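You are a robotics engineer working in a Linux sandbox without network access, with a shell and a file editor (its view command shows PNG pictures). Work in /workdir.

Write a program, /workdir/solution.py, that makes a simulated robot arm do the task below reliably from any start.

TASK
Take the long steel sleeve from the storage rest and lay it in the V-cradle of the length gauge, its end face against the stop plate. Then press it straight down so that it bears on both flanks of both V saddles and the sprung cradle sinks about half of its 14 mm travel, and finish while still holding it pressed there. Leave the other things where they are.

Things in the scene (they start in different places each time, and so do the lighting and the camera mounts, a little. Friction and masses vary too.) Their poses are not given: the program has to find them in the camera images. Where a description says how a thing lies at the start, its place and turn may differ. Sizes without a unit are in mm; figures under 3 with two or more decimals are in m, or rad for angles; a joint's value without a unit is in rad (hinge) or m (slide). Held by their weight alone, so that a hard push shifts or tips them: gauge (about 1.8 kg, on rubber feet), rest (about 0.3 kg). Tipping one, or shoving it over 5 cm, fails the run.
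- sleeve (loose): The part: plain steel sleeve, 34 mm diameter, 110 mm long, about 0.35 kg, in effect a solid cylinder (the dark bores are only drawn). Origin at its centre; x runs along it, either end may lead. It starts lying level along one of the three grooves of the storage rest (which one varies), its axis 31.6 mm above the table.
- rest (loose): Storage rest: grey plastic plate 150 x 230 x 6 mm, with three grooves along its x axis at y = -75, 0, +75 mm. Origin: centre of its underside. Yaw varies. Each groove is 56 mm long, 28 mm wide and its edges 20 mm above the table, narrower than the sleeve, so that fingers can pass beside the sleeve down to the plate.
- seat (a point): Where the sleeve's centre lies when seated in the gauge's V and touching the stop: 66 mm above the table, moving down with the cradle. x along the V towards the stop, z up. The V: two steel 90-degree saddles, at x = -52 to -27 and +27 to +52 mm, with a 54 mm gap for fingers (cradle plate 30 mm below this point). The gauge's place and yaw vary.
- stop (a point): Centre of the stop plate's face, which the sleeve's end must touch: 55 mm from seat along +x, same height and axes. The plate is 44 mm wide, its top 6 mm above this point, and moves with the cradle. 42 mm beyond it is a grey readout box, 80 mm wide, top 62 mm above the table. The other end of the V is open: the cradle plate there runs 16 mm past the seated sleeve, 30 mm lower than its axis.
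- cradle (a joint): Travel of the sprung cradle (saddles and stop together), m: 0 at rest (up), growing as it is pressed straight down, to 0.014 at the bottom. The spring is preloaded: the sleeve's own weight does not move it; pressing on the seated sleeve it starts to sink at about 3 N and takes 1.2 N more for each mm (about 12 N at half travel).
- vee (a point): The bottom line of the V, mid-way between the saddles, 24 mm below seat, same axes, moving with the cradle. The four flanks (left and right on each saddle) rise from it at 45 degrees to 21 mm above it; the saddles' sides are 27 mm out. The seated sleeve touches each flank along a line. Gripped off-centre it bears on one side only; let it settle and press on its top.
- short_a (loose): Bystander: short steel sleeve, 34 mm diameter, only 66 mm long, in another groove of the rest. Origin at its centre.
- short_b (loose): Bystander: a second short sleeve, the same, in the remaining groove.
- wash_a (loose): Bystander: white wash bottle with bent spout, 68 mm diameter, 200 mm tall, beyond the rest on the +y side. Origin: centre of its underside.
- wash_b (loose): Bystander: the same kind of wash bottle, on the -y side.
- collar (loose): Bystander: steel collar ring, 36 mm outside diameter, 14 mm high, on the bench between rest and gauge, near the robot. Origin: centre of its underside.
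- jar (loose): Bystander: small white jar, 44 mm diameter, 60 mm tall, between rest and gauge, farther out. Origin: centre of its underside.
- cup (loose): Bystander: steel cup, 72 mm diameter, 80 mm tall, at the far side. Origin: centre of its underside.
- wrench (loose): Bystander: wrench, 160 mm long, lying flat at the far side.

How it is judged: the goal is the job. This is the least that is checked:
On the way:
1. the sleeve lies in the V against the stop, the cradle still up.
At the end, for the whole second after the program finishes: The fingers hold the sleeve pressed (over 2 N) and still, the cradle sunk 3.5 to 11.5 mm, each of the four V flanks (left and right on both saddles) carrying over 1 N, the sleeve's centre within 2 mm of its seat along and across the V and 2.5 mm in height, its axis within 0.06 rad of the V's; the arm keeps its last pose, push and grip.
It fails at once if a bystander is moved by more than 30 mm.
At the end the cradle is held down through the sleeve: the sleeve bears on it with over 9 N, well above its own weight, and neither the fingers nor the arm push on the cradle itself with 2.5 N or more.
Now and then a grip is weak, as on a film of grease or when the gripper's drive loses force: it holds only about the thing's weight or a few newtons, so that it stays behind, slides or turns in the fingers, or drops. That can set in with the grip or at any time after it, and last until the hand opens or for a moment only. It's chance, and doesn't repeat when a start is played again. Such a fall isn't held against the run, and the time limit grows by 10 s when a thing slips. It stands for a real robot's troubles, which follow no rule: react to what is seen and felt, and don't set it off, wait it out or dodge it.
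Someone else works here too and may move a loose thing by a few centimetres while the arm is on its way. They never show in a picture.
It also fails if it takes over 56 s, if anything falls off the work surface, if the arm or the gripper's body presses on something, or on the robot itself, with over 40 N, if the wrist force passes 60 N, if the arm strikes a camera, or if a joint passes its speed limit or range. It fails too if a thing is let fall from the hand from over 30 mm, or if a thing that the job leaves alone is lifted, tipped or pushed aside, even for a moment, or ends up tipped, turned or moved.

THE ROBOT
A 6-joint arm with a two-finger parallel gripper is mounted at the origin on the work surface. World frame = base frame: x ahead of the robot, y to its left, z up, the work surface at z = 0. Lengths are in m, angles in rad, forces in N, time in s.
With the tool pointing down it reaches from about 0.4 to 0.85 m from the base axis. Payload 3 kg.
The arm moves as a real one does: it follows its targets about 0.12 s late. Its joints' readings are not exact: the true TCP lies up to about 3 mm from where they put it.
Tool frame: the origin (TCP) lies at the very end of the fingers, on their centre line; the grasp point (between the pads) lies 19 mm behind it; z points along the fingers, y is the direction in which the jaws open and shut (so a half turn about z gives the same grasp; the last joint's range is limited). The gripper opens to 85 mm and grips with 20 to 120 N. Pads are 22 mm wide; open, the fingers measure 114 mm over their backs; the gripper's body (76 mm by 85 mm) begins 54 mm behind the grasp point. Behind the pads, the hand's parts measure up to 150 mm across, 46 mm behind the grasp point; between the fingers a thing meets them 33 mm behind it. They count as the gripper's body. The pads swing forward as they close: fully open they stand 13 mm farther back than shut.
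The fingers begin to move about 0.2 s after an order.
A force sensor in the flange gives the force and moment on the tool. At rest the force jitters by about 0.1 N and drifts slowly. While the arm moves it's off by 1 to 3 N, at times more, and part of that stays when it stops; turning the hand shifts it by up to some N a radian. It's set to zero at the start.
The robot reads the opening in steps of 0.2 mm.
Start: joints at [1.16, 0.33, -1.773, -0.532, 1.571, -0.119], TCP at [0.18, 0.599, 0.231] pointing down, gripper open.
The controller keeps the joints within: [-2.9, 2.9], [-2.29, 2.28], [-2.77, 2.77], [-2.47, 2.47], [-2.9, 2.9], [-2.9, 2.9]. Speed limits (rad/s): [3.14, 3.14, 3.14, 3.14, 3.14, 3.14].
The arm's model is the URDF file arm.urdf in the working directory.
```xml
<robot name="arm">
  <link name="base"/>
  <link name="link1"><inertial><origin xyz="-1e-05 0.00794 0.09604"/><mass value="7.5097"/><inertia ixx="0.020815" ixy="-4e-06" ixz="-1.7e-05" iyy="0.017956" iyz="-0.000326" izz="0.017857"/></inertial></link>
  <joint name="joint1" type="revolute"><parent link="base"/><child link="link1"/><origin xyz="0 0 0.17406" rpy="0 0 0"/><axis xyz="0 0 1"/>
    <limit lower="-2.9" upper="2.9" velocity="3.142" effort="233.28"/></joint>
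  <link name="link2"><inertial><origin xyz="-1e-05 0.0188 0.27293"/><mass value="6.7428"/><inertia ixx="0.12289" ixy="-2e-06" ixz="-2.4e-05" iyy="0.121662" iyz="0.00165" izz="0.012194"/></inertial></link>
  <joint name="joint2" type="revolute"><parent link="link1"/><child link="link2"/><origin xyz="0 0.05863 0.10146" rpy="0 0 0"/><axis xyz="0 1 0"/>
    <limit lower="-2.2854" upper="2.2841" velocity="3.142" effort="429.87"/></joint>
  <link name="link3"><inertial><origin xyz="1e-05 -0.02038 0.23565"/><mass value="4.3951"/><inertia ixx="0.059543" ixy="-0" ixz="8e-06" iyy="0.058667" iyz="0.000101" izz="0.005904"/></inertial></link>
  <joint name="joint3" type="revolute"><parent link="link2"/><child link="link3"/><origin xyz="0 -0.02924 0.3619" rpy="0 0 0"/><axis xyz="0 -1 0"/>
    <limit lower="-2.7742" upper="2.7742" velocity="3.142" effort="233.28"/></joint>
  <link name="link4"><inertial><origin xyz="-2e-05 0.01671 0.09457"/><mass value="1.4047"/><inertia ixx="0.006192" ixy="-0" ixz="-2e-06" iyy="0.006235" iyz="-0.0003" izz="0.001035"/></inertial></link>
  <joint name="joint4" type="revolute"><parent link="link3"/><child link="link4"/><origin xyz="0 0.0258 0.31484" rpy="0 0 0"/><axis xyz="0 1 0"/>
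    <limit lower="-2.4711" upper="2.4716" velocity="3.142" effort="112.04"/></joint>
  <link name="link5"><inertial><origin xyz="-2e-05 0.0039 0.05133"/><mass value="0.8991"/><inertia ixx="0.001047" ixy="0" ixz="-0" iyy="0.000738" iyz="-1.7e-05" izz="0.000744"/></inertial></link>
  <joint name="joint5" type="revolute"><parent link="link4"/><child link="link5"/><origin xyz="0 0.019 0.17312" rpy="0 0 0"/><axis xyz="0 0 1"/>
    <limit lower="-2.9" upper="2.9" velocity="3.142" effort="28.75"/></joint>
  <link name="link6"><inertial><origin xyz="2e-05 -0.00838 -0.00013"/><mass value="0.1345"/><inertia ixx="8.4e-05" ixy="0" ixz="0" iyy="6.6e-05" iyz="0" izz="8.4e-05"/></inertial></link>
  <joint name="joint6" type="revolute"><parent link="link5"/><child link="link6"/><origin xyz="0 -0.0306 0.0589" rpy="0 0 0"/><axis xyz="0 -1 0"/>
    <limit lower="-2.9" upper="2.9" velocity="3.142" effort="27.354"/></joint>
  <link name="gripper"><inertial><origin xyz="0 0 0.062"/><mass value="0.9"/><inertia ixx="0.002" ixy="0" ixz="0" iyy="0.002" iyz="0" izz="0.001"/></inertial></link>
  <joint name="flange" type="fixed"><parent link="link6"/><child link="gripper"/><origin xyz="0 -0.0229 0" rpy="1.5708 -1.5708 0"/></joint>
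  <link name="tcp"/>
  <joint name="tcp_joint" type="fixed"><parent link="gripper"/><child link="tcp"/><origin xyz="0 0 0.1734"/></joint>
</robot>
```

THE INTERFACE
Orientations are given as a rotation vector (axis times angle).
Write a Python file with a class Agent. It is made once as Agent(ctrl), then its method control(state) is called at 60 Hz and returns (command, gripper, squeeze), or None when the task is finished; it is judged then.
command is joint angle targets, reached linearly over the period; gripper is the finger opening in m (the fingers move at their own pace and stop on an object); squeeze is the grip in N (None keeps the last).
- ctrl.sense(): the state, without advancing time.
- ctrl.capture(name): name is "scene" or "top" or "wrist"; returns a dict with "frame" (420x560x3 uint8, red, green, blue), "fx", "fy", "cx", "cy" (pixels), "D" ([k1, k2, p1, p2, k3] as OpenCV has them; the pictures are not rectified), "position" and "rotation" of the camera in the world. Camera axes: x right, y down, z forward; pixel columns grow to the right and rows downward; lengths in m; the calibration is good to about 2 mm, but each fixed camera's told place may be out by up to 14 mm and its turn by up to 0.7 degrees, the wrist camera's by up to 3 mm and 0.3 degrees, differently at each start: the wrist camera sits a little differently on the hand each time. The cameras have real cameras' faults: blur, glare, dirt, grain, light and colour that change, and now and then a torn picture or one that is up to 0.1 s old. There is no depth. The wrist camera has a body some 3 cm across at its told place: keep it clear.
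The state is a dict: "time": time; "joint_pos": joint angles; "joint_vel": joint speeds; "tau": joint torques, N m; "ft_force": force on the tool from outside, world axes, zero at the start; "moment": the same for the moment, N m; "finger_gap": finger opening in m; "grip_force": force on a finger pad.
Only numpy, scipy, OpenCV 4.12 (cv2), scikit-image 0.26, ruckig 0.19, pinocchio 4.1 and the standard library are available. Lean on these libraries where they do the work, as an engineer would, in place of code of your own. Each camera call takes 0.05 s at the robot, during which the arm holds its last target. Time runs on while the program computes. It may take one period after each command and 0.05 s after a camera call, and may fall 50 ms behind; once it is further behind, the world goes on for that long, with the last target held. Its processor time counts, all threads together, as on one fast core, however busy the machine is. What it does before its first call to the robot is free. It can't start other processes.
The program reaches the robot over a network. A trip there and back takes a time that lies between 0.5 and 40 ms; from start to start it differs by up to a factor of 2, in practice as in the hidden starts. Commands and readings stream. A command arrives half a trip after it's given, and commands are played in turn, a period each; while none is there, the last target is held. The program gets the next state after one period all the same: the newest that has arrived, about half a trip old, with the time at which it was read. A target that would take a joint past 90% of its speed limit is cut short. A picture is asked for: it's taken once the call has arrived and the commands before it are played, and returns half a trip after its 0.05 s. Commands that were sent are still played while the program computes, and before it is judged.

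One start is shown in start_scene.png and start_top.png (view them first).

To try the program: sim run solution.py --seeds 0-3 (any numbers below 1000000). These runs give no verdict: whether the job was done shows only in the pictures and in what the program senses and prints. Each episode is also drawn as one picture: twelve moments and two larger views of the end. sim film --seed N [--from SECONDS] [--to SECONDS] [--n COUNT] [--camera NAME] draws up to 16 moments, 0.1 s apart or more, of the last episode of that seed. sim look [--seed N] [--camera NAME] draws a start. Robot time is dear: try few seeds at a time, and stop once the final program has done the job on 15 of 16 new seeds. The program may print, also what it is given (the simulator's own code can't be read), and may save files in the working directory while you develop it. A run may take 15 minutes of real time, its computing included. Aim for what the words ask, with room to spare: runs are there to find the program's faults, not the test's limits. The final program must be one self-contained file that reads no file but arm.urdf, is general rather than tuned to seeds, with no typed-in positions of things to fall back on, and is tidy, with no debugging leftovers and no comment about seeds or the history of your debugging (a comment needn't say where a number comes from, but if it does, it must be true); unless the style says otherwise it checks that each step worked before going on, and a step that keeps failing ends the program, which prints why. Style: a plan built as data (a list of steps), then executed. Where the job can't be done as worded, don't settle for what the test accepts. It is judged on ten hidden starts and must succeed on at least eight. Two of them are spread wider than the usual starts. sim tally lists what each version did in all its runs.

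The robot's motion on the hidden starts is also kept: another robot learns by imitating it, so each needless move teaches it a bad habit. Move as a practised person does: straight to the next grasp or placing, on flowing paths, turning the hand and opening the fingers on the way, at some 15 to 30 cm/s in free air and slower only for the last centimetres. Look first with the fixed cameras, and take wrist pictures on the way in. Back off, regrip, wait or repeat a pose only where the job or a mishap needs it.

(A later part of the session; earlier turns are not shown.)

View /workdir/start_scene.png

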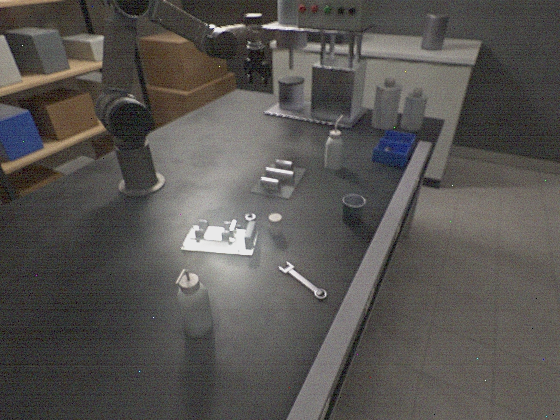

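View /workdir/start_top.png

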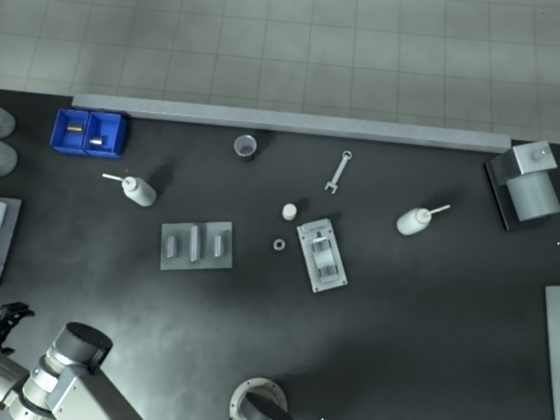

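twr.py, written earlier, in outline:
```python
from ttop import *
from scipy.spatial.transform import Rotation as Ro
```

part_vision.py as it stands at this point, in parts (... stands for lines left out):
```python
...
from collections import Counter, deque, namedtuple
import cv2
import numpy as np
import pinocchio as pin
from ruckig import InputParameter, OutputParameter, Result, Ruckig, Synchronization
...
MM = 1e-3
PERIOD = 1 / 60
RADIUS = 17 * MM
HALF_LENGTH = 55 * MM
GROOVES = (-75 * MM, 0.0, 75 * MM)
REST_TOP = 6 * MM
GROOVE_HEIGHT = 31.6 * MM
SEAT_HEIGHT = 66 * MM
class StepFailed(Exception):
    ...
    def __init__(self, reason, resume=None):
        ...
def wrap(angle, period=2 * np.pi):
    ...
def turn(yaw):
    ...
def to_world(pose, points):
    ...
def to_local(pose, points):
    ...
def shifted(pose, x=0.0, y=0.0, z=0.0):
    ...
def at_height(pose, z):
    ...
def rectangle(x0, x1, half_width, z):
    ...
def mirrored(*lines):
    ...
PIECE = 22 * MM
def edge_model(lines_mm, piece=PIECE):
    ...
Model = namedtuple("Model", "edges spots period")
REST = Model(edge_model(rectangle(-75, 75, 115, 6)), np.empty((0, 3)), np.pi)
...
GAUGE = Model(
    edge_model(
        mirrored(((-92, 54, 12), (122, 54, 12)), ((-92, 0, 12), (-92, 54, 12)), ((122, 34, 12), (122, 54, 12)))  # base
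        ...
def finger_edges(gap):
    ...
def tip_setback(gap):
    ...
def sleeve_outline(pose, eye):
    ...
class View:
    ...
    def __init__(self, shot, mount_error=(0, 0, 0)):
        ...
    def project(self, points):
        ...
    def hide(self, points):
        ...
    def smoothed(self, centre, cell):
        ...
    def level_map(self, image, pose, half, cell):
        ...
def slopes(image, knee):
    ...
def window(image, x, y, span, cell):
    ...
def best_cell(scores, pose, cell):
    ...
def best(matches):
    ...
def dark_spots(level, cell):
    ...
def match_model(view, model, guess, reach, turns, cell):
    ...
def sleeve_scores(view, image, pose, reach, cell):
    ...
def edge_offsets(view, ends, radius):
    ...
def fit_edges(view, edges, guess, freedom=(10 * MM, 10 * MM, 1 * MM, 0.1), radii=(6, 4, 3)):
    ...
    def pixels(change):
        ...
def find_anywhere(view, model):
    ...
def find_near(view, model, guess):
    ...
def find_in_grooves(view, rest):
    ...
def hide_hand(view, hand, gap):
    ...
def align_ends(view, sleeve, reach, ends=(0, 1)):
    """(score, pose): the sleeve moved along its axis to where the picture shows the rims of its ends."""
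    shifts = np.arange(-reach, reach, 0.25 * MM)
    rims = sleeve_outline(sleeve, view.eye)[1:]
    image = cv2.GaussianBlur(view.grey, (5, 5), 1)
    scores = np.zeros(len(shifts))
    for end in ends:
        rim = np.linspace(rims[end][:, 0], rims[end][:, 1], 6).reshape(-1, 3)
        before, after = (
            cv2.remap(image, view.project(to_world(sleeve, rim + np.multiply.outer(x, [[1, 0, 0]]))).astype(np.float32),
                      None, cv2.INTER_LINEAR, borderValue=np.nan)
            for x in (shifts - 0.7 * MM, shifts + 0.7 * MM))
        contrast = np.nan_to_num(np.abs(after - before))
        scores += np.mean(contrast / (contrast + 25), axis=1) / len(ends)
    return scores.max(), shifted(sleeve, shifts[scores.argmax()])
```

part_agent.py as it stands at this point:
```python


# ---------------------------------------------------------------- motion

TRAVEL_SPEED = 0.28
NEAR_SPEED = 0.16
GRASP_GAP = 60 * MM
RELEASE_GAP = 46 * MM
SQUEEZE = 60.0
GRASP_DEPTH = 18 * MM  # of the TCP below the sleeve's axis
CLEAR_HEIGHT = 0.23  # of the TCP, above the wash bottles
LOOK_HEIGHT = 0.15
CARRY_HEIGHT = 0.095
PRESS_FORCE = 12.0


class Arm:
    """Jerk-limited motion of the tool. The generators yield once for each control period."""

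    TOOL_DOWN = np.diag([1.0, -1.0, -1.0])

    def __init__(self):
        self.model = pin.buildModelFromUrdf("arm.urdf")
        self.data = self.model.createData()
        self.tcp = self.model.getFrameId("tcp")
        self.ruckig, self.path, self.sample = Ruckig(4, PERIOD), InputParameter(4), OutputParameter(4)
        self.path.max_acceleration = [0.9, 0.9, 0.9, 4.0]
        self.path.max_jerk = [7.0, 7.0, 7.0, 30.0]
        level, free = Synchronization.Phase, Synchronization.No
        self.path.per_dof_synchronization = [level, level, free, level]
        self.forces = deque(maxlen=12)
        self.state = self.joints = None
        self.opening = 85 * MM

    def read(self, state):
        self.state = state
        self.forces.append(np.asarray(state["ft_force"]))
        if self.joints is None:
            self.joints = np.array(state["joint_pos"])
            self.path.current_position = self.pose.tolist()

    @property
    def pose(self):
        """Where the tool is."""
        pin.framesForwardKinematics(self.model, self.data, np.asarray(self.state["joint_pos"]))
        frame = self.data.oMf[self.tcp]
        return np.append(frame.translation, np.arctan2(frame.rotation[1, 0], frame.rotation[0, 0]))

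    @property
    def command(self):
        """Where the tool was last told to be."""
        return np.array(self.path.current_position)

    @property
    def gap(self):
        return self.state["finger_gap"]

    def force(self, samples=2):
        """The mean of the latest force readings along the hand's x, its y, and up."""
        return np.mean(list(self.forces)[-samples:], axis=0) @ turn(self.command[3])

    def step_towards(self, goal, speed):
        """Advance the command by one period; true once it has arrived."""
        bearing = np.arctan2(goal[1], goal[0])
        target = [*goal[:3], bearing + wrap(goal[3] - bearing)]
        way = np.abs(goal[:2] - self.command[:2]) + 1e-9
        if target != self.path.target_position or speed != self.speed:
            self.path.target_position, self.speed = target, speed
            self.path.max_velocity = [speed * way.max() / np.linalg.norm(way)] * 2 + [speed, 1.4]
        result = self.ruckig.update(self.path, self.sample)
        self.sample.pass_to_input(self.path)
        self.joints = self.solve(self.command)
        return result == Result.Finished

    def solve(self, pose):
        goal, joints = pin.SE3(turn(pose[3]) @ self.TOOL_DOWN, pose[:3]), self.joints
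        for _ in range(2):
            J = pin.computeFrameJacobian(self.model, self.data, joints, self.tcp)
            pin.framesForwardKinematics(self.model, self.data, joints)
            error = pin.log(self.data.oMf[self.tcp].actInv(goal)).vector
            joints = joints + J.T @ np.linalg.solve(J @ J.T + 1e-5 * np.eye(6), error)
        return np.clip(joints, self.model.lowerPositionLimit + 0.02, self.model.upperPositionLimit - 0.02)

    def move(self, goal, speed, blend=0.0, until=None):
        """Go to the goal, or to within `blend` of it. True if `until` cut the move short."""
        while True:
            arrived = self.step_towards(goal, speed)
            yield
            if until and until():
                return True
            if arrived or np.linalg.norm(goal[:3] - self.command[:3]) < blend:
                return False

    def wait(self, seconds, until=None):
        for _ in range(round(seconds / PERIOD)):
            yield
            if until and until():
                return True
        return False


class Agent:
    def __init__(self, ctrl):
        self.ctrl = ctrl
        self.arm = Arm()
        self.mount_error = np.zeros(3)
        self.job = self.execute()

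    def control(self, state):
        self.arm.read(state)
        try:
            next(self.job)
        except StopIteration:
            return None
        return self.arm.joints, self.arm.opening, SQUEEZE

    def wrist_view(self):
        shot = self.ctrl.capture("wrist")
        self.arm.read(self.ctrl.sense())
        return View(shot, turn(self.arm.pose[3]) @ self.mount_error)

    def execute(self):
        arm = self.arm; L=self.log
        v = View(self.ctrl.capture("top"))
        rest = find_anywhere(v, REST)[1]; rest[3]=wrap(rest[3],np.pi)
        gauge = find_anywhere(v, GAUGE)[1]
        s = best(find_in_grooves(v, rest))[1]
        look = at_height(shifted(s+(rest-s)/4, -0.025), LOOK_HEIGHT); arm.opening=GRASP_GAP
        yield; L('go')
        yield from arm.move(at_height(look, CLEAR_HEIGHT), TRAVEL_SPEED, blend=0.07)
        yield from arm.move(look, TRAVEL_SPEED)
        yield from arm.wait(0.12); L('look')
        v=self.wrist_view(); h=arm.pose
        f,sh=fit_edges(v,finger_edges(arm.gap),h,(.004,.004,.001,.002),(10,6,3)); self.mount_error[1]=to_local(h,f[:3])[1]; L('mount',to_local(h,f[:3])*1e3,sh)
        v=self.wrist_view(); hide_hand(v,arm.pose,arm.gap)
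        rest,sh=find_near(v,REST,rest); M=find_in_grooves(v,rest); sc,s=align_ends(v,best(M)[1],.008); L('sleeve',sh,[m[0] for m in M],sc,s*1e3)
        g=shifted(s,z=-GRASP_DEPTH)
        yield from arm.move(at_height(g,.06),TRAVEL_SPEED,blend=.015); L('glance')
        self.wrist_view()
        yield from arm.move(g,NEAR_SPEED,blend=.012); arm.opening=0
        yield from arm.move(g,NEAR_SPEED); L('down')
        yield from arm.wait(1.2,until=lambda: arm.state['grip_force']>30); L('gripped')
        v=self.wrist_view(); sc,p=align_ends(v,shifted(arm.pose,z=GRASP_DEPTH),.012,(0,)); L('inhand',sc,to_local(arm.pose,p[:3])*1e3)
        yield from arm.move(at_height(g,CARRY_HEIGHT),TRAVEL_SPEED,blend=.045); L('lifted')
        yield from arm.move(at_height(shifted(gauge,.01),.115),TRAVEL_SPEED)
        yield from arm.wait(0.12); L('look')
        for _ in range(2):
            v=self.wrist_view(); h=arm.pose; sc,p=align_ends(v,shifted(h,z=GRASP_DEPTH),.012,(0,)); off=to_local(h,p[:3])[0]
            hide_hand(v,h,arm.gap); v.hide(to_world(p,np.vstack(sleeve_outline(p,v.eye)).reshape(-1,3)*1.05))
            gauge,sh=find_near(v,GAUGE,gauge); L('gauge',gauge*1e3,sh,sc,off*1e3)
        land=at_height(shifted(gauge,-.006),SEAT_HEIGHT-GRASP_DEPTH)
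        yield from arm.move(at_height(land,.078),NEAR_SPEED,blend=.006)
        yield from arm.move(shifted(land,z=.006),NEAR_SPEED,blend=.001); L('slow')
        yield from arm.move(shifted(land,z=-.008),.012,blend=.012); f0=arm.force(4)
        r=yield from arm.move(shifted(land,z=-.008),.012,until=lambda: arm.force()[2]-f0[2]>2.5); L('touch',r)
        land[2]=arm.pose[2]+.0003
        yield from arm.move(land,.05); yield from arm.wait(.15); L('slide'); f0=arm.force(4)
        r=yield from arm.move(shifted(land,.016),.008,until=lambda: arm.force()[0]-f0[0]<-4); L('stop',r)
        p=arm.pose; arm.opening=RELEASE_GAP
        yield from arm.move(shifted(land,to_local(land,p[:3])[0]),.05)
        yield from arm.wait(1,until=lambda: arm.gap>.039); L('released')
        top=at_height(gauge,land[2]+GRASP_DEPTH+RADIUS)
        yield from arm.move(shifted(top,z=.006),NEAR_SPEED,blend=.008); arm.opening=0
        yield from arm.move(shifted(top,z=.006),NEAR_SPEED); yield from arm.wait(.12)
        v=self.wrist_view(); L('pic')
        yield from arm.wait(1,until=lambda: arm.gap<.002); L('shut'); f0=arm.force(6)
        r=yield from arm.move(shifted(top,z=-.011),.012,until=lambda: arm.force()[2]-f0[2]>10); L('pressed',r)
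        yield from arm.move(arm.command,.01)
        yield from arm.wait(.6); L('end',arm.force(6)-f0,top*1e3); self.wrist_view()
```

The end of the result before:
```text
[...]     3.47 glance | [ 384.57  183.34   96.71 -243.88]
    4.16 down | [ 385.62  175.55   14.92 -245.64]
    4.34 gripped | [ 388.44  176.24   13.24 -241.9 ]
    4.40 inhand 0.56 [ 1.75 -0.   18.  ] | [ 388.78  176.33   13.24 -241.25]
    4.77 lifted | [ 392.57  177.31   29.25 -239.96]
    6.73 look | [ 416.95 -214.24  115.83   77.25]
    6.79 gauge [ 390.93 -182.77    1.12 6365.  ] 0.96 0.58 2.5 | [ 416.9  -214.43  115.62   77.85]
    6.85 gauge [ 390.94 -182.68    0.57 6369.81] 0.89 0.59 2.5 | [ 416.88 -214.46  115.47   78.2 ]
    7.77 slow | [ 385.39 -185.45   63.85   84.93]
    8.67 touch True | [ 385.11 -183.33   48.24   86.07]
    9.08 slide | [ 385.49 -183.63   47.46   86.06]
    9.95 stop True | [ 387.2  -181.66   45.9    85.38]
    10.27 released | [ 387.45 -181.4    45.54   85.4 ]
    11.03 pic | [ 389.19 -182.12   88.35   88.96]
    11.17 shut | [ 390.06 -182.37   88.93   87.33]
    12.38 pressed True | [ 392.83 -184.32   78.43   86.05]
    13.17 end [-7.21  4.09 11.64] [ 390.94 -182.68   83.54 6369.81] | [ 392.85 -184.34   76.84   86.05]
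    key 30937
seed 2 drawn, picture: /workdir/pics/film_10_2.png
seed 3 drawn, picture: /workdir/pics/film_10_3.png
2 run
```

```bash
cd /workdir; cat > jid.py <<'E'
import pickle,numpy as np,sys,cv2
from scipy.ndimage import gaussian_filter1d as G
np.set_printoptions(precision=3,suppress=True,linewidth=200)
for k in sys.argv[1:]:
    R=pickle.load(open(f'data/r_{k}.pkl','rb'))[1];t=R[:,0];q=R[:,17:23];c=R[:,23:29]
    ok=np.ones(len(t),bool)
    for i in np.where(np.abs(np.diff(t)-1/60)>.008)[0]: ok[max(0,i-4):i+15]=0
    v=G(q,1.5,axis=0,order=1)*60;a=G(v,1,axis=0,order=1)*60;O=[]
    for j in range(6):
        m=ok&(abs(v[:,j])>.004)
        if m.sum()<10: print(k,j,'still',np.abs(c-q)[:,j].max());continue
        A=np.c_[v[m,j],a[m,j],np.sign(v[m,j])/1e3,np.ones(m.sum())/1e3];e=(c-q)[m,j];w=1/(.05+abs(v[m,j]));x=np.linalg.lstsq(A*w[:,None],e*w,rcond=None)[0];print(k,j,x,np.std(A@x-e)*1e3)
    print('noise',q[-12:].std(0)*1e3)
for j in range(6):
    im=np.full((200,1600,3),255,'u1');e=(c-q)[:,j]-.11*v[:,j]
    for y in range(-4,5):cv2.line(im,(0,100-20*y),(1600,100-20*y),(220 if y else 150,)*3)
    for y,col in((e*2e4,(0,0,255)),(np.clip(v[:,j]*1500,-95,95),(255,0,0))):cv2.polylines(im,[np.c_[t*120,100-y].astype('i4')],False,col,1,16)
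    O.append(im)
cv2.imwrite('m.png',np.vstack(O))
E
python jid.py 9948 30937
```

View /workdir/m.png

```text
9948 0 [ 0.144  0.008  0.061 -0.061] 1.0443232303380579
9948 1 [ 0.142  0.009  2.591 -0.99 ] 3.294903794425343
9948 2 [0.143 0.01  3.38  1.021] 3.7049191586391927
9948 3 [0.138 0.01  2.456 0.66 ] 3.7391180097776924
9948 4 still 0.00012061662075968371
9948 5 [ 0.138  0.008  1.541 -1.206] 1.4848379308731003
noise [0.001 0.001 0.001 0.001 0.002 0.001]
30937 0 [0.147 0.009 1.303 0.967] 2.3472818252903513
30937 1 [ 0.136  0.01   3.395 -1.552] 4.8153644606350845
30937 2 [0.137 0.008 4.71  1.832] 2.674676476766112
30937 3 [0.132 0.009 5.93  3.795] 5.059534934714126
30937 4 [-0.062  0.003  1.14   2.09 ] 0.6650655069363111
30937 5 [ 0.139  0.007  2.546 -1.958] 1.7494080963281802
noise [0.001 0.001 0.001 0.001 0.001 0.002]
```

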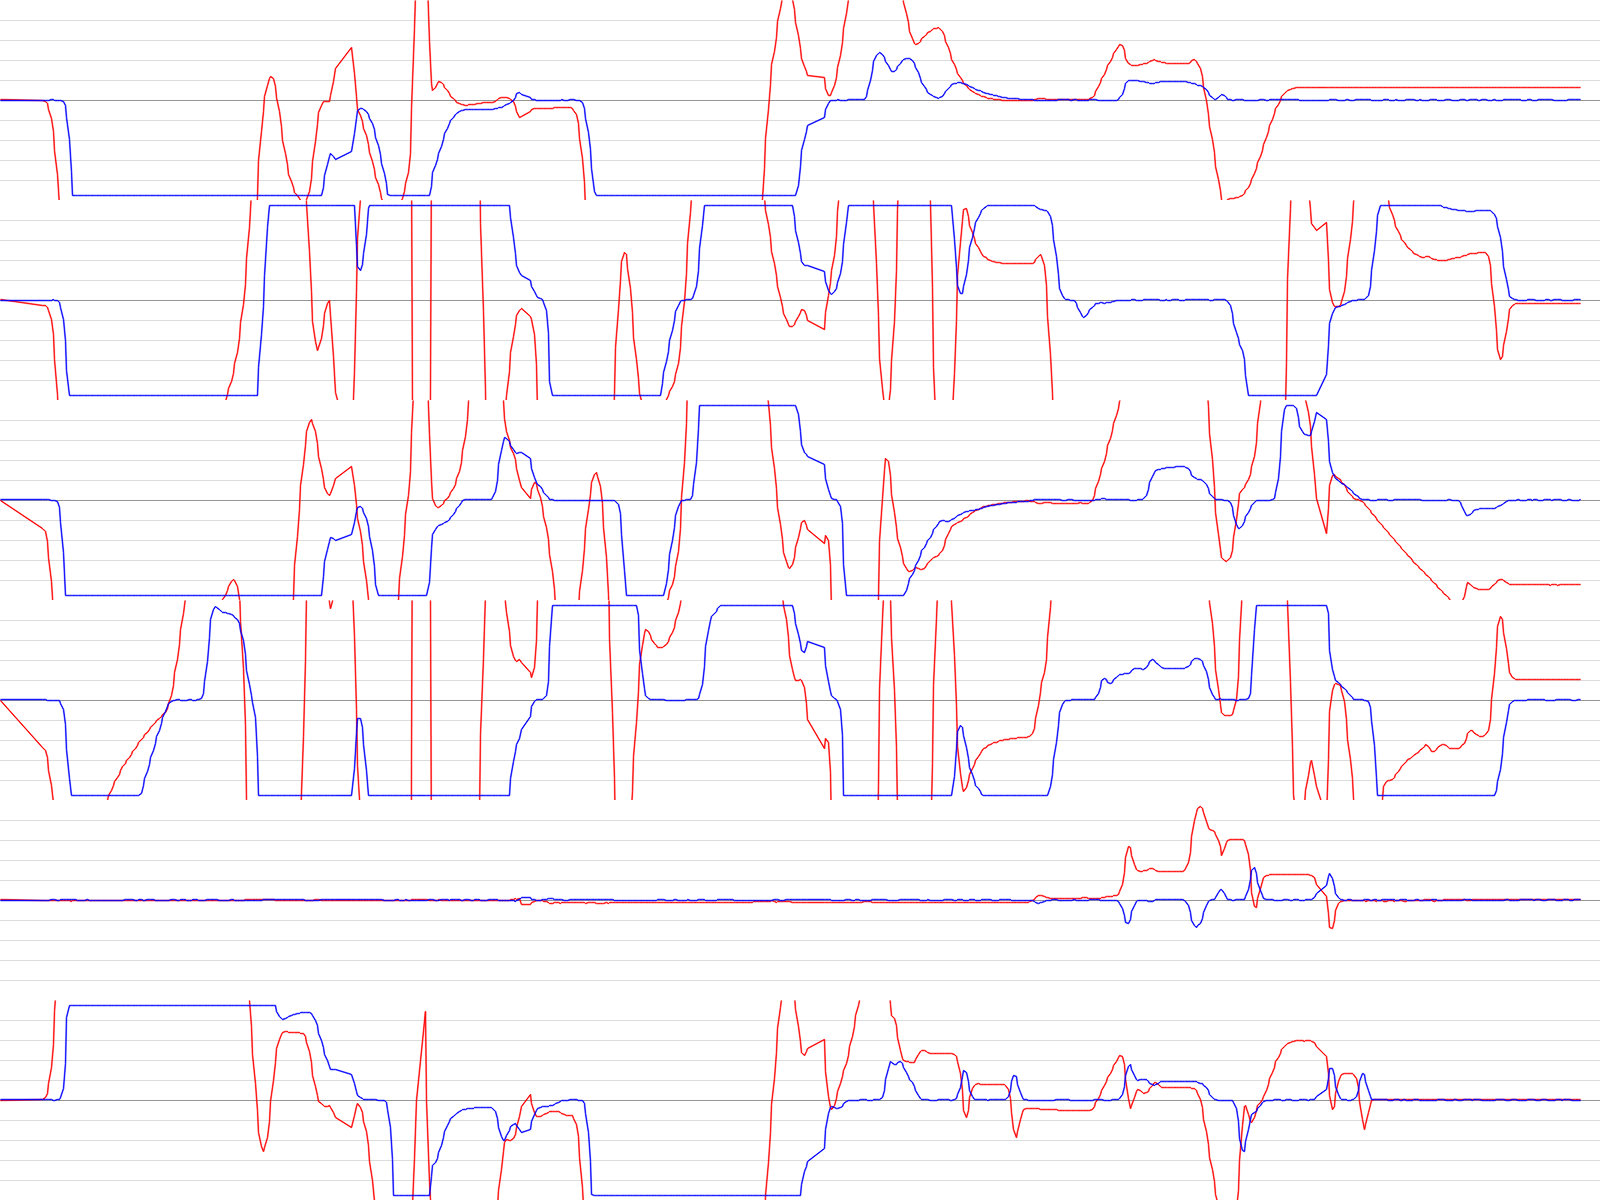

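```bash
cd /workdir; cat > jid2.py <<'E'
import pickle,numpy as np,sys,pinocchio as pin
np.set_printoptions(precision=2,suppress=True,linewidth=220,formatter={'float':'{:6.2f}'.format})
m=pin.buildModelFromUrdf('arm.urdf');D=m.createData()
R=pickle.load(open(f'data/r_{sys.argv[1]}.pkl','rb'))[1];R=R[(R[:,0]>float(sys.argv[2]))&(R[:,0]<float(sys.argv[3]))]
for r in R[::int(sys.argv[4])]:
    q=r[17:23];print('%.2f'%r[0],'q',(q-R[0,17:23])[:4]*1e3,'e',(r[23:29]-q)[:4]*1e3,'tau',(r[35:41]-pin.computeGeneralizedGravity(m,D,q))[:4],'F',r[9:12])
E
python jid2.py 9948 8.4 13.4 4
```

```text
8.41 q [  0.00   0.00   0.00   0.00] e [ -0.02  -0.34  -0.58  -0.90] tau [-15.35  24.75 -13.87  -8.32] F [ -1.63  -2.00  -3.24]
8.47 q [ -0.01   0.25  -0.07  -0.65] e [ -0.02   1.42  -0.56  -2.31] tau [-15.50  25.76 -14.61  -8.46] F [ -1.42  -2.03  -3.11]
8.54 q [ -0.01   0.25  -0.06  -1.32] e [ -0.02   3.58  -0.61  -3.85] tau [-15.49  34.27 -15.06  -8.82] F [ -1.63  -2.07  -3.29]
8.61 q [ -0.00   1.63  -0.06  -3.08] e [ -0.03   4.35  -0.65  -4.29] tau [-15.63  28.38 -15.76  -8.55] F [ -1.55  -2.48  -3.45]
8.68 q [ -0.01   3.67  -0.06  -5.00] e [ -0.03   4.48  -0.69  -4.57] tau [-15.48  28.16 -16.56  -8.60] F [ -1.79  -2.04  -3.00]
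8.74 q [ -0.01   5.81  -0.06  -7.16] e [ -0.04   4.50  -0.72  -4.60] tau [-15.69  28.15 -17.15  -8.60] F [ -1.55  -2.27  -3.65]
8.81 q [ -0.01   7.98  -0.06  -9.35] e [ -0.04   4.50  -0.75  -4.59] tau [-15.50  28.09 -17.68  -8.66] F [ -0.91  -2.89  -3.12]
8.88 q [ -0.01  10.15  -0.06 -11.56] e [ -0.04   4.49  -0.76  -4.58] tau [-15.68  28.13 -18.51  -8.55] F [ -1.28  -2.07  -3.17]
8.94 q [ -0.01  12.31  -1.06 -13.77] e [ -0.04   4.51   0.22  -4.55] tau [-15.65  27.97 -14.06  -8.61] F [ -1.68  -1.98  -3.80]
9.01 q [ -0.01  14.52  -1.33 -15.89] e [ -0.05   4.47   0.49  -4.60] tau [-15.66  27.97 -14.23  -8.62] F [ -2.05  -2.07  -3.12]
9.07 q [ -0.01  16.67  -1.32 -18.15] e [ -0.05   4.49   0.49  -4.52] tau [-15.77  28.09 -13.90  -8.59] F [ -2.36  -2.03  -3.01]
9.14 q [ -0.01  18.84  -1.32 -20.33] e [ -0.05   4.51   0.49  -4.51] tau [-15.81  28.22 -13.47  -8.68] F [ -1.71  -2.63  -3.31]
9.21 q [ -0.01  21.01  -1.32 -22.50] e [ -0.06   4.51   0.51  -4.50] tau [-15.90  28.05 -13.00  -8.48] F [ -1.88  -2.65  -3.53]
9.28 q [ -0.00  23.19  -1.32 -24.67] e [ -0.06   4.52   0.53  -4.49] tau [-16.03  28.14 -12.56  -8.63] F [ -1.46  -2.43  -3.60]
9.34 q [ -0.36  25.22  -1.29 -27.28] e [  0.29   4.56   0.52  -3.93] tau [-15.88  30.40 -12.08  -7.50] F [ -1.99  -4.16   0.40]
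9.41 q [ -0.59  27.12  -1.29 -29.80] e [  0.51   1.97   0.49  -0.75] tau [-14.94  31.68 -11.60  -7.08] F [ -4.30  -2.95   4.50]
9.47 q [ -0.59  28.53  -1.28 -31.14] e [  0.50  -2.93   0.42   4.03] tau [-14.57  29.96 -11.18  -6.52] F [ -2.88  -3.23   4.66]
9.54 q [ -0.58  28.56  -1.27 -31.17] e [  0.50  -4.38   0.39   5.44] tau [-14.05  15.37 -10.86  -3.62] F [ -3.19  -3.56   4.81]
9.61 q [ -0.59  28.56  -1.27 -31.17] e [  0.50  -4.38   0.39   5.44] tau [-13.66   1.91 -10.60   0.28] F [ -3.26  -3.19   5.05]
9.68 q [ -0.59  28.56  -1.27 -31.17] e [  0.50  -4.38   0.39   5.44] tau [-13.18  -5.28 -10.24   3.40] F [ -3.48  -3.21   5.07]
9.74 q [ -0.59  28.56  -1.27 -31.17] e [  0.51  -4.32   0.56   5.55] tau [-12.82 -12.04  -9.88   6.14] F [ -3.06  -3.40   4.96]
9.81 q [ -0.58  28.56  -1.27 -31.17] e [  0.60  -3.65   2.34   6.66] tau [-12.22 -18.55  -9.00   8.51] F [ -3.30  -3.26   4.86]
9.88 q [ -0.59  28.55  -1.23 -30.53] e [  0.72  -2.92   4.20   7.21] tau [-11.50 -22.09  -4.40   9.65] F [  0.32  -3.96   5.19]
9.94 q [ -0.61  28.55  -1.23 -28.27] e [  0.84  -2.20   6.12   6.14] tau [-10.81 -21.91   1.92   9.21] F [  0.17  -5.79   4.96]
10.01 q [ -0.61  28.55  -1.22 -27.19] e [  0.95  -1.47   8.02   6.24] tau [-10.50 -17.45   8.02   9.56] F [  0.38  -6.18   5.78]
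10.07 q [ -0.62  28.55  -1.22 -26.15] e [  1.07  -0.74   9.93   6.39] tau [-10.13 -13.07  14.44   9.68] F [  0.56  -6.82   5.59]
10.14 q [ -0.62  28.56  -0.30 -24.48] e [  1.17  -0.04  10.92   5.91] tau [ -9.72  -8.74  14.72   8.49] F [ -4.39  -6.07   5.14]
10.21 q [ -0.60  28.56   1.33 -23.03] e [  1.26   0.69  11.21   5.66] tau [ -9.40  -4.18  14.70   8.59] F [ -4.34  -4.61   5.09]
10.28 q [ -0.58  28.56   3.16 -21.81] e [  1.35   1.42  11.29   5.62] tau [ -9.06   0.21  14.91   8.35] F [ -4.17  -2.34   4.23]
10.34 q [ -0.53  28.57   5.09 -20.44] e [  1.40   2.14  11.28   5.44] tau [ -8.35   5.05  16.03   8.42] F [ -4.51  -0.50   4.06]
10.41 q [ -0.28  28.57   8.28 -18.45] e [  1.26   2.86  10.00   4.64] tau [ -6.97  11.13  15.55   8.08] F [ -4.14  -0.82   3.47]
10.47 q [ -0.15  28.60  11.11 -15.87] e [  1.23   3.56   9.07   3.23] tau [ -5.73  18.35  20.43   5.92] F [-10.90  -0.69  -0.47]
10.54 q [ -0.16  28.63  12.94 -13.67] e [  1.43   3.16   6.26   0.42] tau [ -5.39  22.68  20.82   5.43] F [ -9.14  -1.89  -4.17]
10.61 q [ -0.17  28.62  14.17 -12.78] e [  0.85   1.03  -0.57  -3.94] tau [ -4.89  21.57  19.60   5.27] F [ -7.98  -2.55  -4.73]
10.68 q [ -0.17  28.63  14.17 -12.78] e [  0.62  -0.51  -4.62  -6.46] tau [ -6.60  10.91   7.99   2.45] F [ -7.60  -2.21  -4.83]
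10.74 q [ -0.17  28.62  14.23 -12.87] e [  0.65  -0.60  -4.94  -6.52] tau [ -7.01   2.46  -5.11  -2.01] F [ -2.68  -2.25  -1.77]
10.81 q [ -0.17  28.58  14.27 -12.91] e [  0.65  -1.46  -4.89  -5.50] tau [ -6.35   0.88 -12.06  -5.96] F [ -1.92  -2.27  -0.09]
10.88 q [ -0.17  28.59  14.26 -12.91] e [  0.69  -7.75  -4.25   1.42] tau [ -5.57  -4.89 -16.85  -8.39] F [ -2.03  -2.89  -0.48]
10.94 q [ -0.17  28.55  14.23 -12.90] e [  0.79 -23.31  -2.35  18.88] tau [ -4.90 -35.50 -17.95  -4.51] F [ -1.21  -2.70  -0.93]
11.01 q [ -0.17  23.01  12.86 -12.52] e [  0.92 -39.98   2.33  44.01] tau [ -4.04 -41.11 -13.49  10.91] F [ -1.63  -2.81  -0.47]
11.07 q [ -0.17   7.80  12.87   2.63] e [  1.07 -48.14   6.68  56.59] tau [ -2.88 -38.21  -6.41   9.64] F [ -1.62  -1.71   0.15]
11.14 q [ -0.17 -12.85  12.87  26.83] e [  1.18 -46.89  11.03  56.16] tau [ -2.48 -34.68   6.32   8.87] F [ -2.69  -2.04  -1.16]
11.21 q [ -0.17 -34.46  12.92  51.77] e [  1.25 -36.36  13.78  45.08] tau [ -1.88 -30.64  18.00   8.44] F [ -2.61  -2.71   0.23]
11.28 q [ -0.16 -52.60  15.80  73.49] e [  1.27 -21.49  11.78  27.52] tau [ -1.44 -27.24  15.80   7.89] F [ -2.70  -1.26   1.28]
11.34 q [ -0.16 -64.54  19.74  88.15] e [  1.27  -9.74   7.89  13.10] tau [ -0.34 -25.16  14.61   7.41] F [ -2.10  -2.61  -0.17]
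11.41 q [ -0.17 -70.27  22.51  95.35] e [  1.27  -4.02   5.12   5.90] tau [  0.88 -26.70  14.88   7.63] F [ -2.16  -2.48   0.48]
11.53 q [ -0.17 -73.08  24.96  99.52] e [  1.28  -1.20   2.67   1.73] tau [  2.97 -29.29  15.62   7.66] F [ -2.06  -2.56  -0.69]
11.60 q [ -0.17 -73.47  25.71 100.18] e [  1.28  -0.82   1.92   1.07] tau [  4.02 -29.46  15.67   7.73] F [ -2.52  -2.37  -0.72]
11.67 q [ -0.17 -73.70  26.26 100.53] e [  1.28  -0.57   1.37   0.71] tau [  5.16 -29.56  15.75   7.61] F [ -2.11  -2.46  -0.71]
11.73 q [ -0.17 -73.87  26.65 100.74] e [  1.28   0.84   0.80  -0.93] tau [  6.26 -29.47  15.78   7.57] F [ -1.94  -2.45  -0.56]
11.80 q [ -0.17 -73.89  26.89 100.77] e [  1.28   2.87   0.27  -3.25] tau [  7.41 -24.34  15.57   6.62] F [ -2.12  -2.12  -0.19]
11.87 q [ -0.17 -73.89  26.93 100.77] e [  1.28   4.88  -0.05  -5.54] tau [  8.55 -12.27  15.49   3.85] F [ -1.68  -2.02  -0.26]
11.93 q [ -0.17 -73.89  26.93 100.76] e [  1.28   6.90  -0.32  -7.83] tau [  9.81   3.27  14.97  -0.42] F [ -1.68  -2.08  -0.24]
12.00 q [ -0.17 -73.89  26.93 100.77] e [  1.28   8.92  -0.59 -10.12] tau [ 10.90  21.63  14.16  -5.74] F [ -1.62  -2.15  -0.23]
12.07 q [ -0.16 -73.56  26.95  99.90] e [  1.27  10.61  -0.87 -11.54] tau [ 11.89  32.78  13.16  -8.60] F [ -1.34  -2.24   0.11]
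12.13 q [ -0.17 -70.90  26.93  95.47] e [  1.27   9.98  -1.11  -9.39] tau [ 13.09  30.64  11.87  -7.52] F [ -2.11  -1.98  -0.77]
12.20 q [ -0.17 -67.58  26.93  92.03] e [  1.28   8.68  -1.36  -8.22] tau [ 14.27  29.88  10.49  -7.78] F [ -1.96  -2.30  -0.20]
12.27 q [ -0.17 -64.50  26.95  88.51] e [  1.27   7.63  -1.62  -6.97] tau [ 15.41  32.08   8.70  -6.98] F [ -3.76  -2.15   4.53]
12.33 q [ -0.16 -61.61  26.95  85.51] e [  1.27   6.77  -1.85  -6.24] tau [ 16.58  32.41   6.86  -7.06] F [ -4.74  -1.76   5.86]
12.40 q [ -0.16 -59.09  26.94  83.16] e [  1.27   6.29  -2.08  -6.16] tau [ 16.55  32.49   6.00  -7.20] F [ -6.55  -1.68   7.36]
12.47 q [ -0.16 -56.94  26.93  81.03] e [  1.27   6.19  -2.29  -6.30] tau [ 16.48  32.81   5.28  -7.45] F [ -8.65  -2.03   8.04]
12.53 q [ -0.16 -54.89  26.92  78.95] e [  1.27   6.18  -2.50  -6.48] tau [ 16.48  32.84   4.45  -7.69] F [-10.37  -1.73   8.76]
12.60 q [ -0.16 -52.87  26.93  76.84] e [  1.27   6.20  -2.72  -6.63] tau [ 16.60  32.95   3.79  -7.87] F [-11.34  -2.01   9.10]
12.67 q [ -0.16 -50.88  26.91  74.48] e [  1.27   5.39  -2.82  -5.56] tau [ 16.44  33.49   2.95  -7.82] F [-13.30  -1.92  10.73]
12.73 q [ -0.16 -49.03  26.90  72.40] e [  1.26   2.51  -2.71  -2.35] tau [ 16.56  32.83   2.53  -7.71] F [-13.57  -1.50  11.31]
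12.80 q [ -0.16 -48.27  26.91  71.72] e [  1.27   1.60  -2.70  -1.50] tau [ 16.49  32.65   2.57  -7.72] F [-13.98  -1.16  11.32]
12.87 q [ -0.16 -48.27  26.91  71.72] e [  1.27   1.60  -2.70  -1.50] tau [ 16.59  31.51   2.63  -7.42] F [-14.39  -1.32  11.86]
12.93 q [ -0.15 -48.27  26.91  71.71] e [  1.26   1.60  -2.70  -1.50] tau [ 16.53  31.24   2.65  -7.33] F [-14.28  -1.71  11.47]
13.00 q [ -0.16 -48.27  26.91  71.71] e [  1.26   1.60  -2.70  -1.50] tau [ 16.61  31.11   2.73  -7.27] F [-13.95  -1.47  11.49]
13.07 q [ -0.16 -48.27  26.91  71.71] e [  1.27   1.60  -2.70  -1.50] tau [ 16.63  31.15   2.67  -7.43] F [-14.12  -1.47  11.33]
13.13 q [ -0.16 -48.27  26.91  71.72] e [  1.26   1.60  -2.70  -1.50] tau [ 16.54  31.24   2.71  -7.38] F [-14.35  -1.43  11.59]
13.20 q [ -0.16 -48.27  26.91  71.71] e [  1.26   1.60  -2.70  -1.50] tau [ 16.53  31.20   2.63  -7.34] F [-14.27  -1.29  11.49]
13.27 q [ -0.16 -48.27  26.91  71.71] e [  1.27   1.60  -2.70  -1.50] tau [ 16.59  31.21   2.58  -7.31] F [-14.22  -1.43  11.45]
13.33 q [ -0.15 -48.27  26.91  71.71] e [  1.26   1.60  -2.70  -1.50] tau [ 16.59  31.18   2.68  -7.27] F [-14.36  -1.61  11.66]
```

```bash
cd /workdir; cat > te.py <<'E'
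from twr import *
import part_vision,inspect
src=inspect.getsource(align_ends).replace("return scores.max(), shifted(sleeve, shifts[scores.argmax()])","return shifts,scores").replace("align_ends","prof");exec(src)
O=[]
for k in (99525,25523,9948,30937):
  S=pickle.load(open(f'data/r_{k}.pkl','rb'))[0];g=find_anywhere(View(S[0]),GAUGE)[1];row=[]
  for i in (6,7):
    c=S[i];v=View(c);h=hand(c)
    if i==6:p=shifted(h,z=.019)
    else: hide_hand(v,h,c['state']['finger_gap']);p=shifted(find_near(v,GAUGE,g)[0],z=.066)
    im=base(v);draw(im,v,np.vstack(sleeve_outline(p,v.eye)),p,(0,0,255));pl=np.full((420,500,3),255,'u1')
    for x in range(-25,26,5):cv2.line(pl,(250+x*10,0),(250+x*10,420),(220 if x else 120,)*3)
    for y in range(0,420,80):cv2.line(pl,(0,410-y),(500,410-y),(220,)*3)
    for e,col in((0,(0,0,255)),(1,(255,0,0))):
        x,y=prof(v,p,.025,(e,));cv2.polylines(pl,[np.c_[250+x*1e4,410-400*y].astype('i4')],False,col,1,16)
    row+=[im[:,130:500],pl]
  O.append(np.hstack(row))
cv2.imwrite('m.png',np.vstack(O))
E
python te.py
```

View /workdir/m.png

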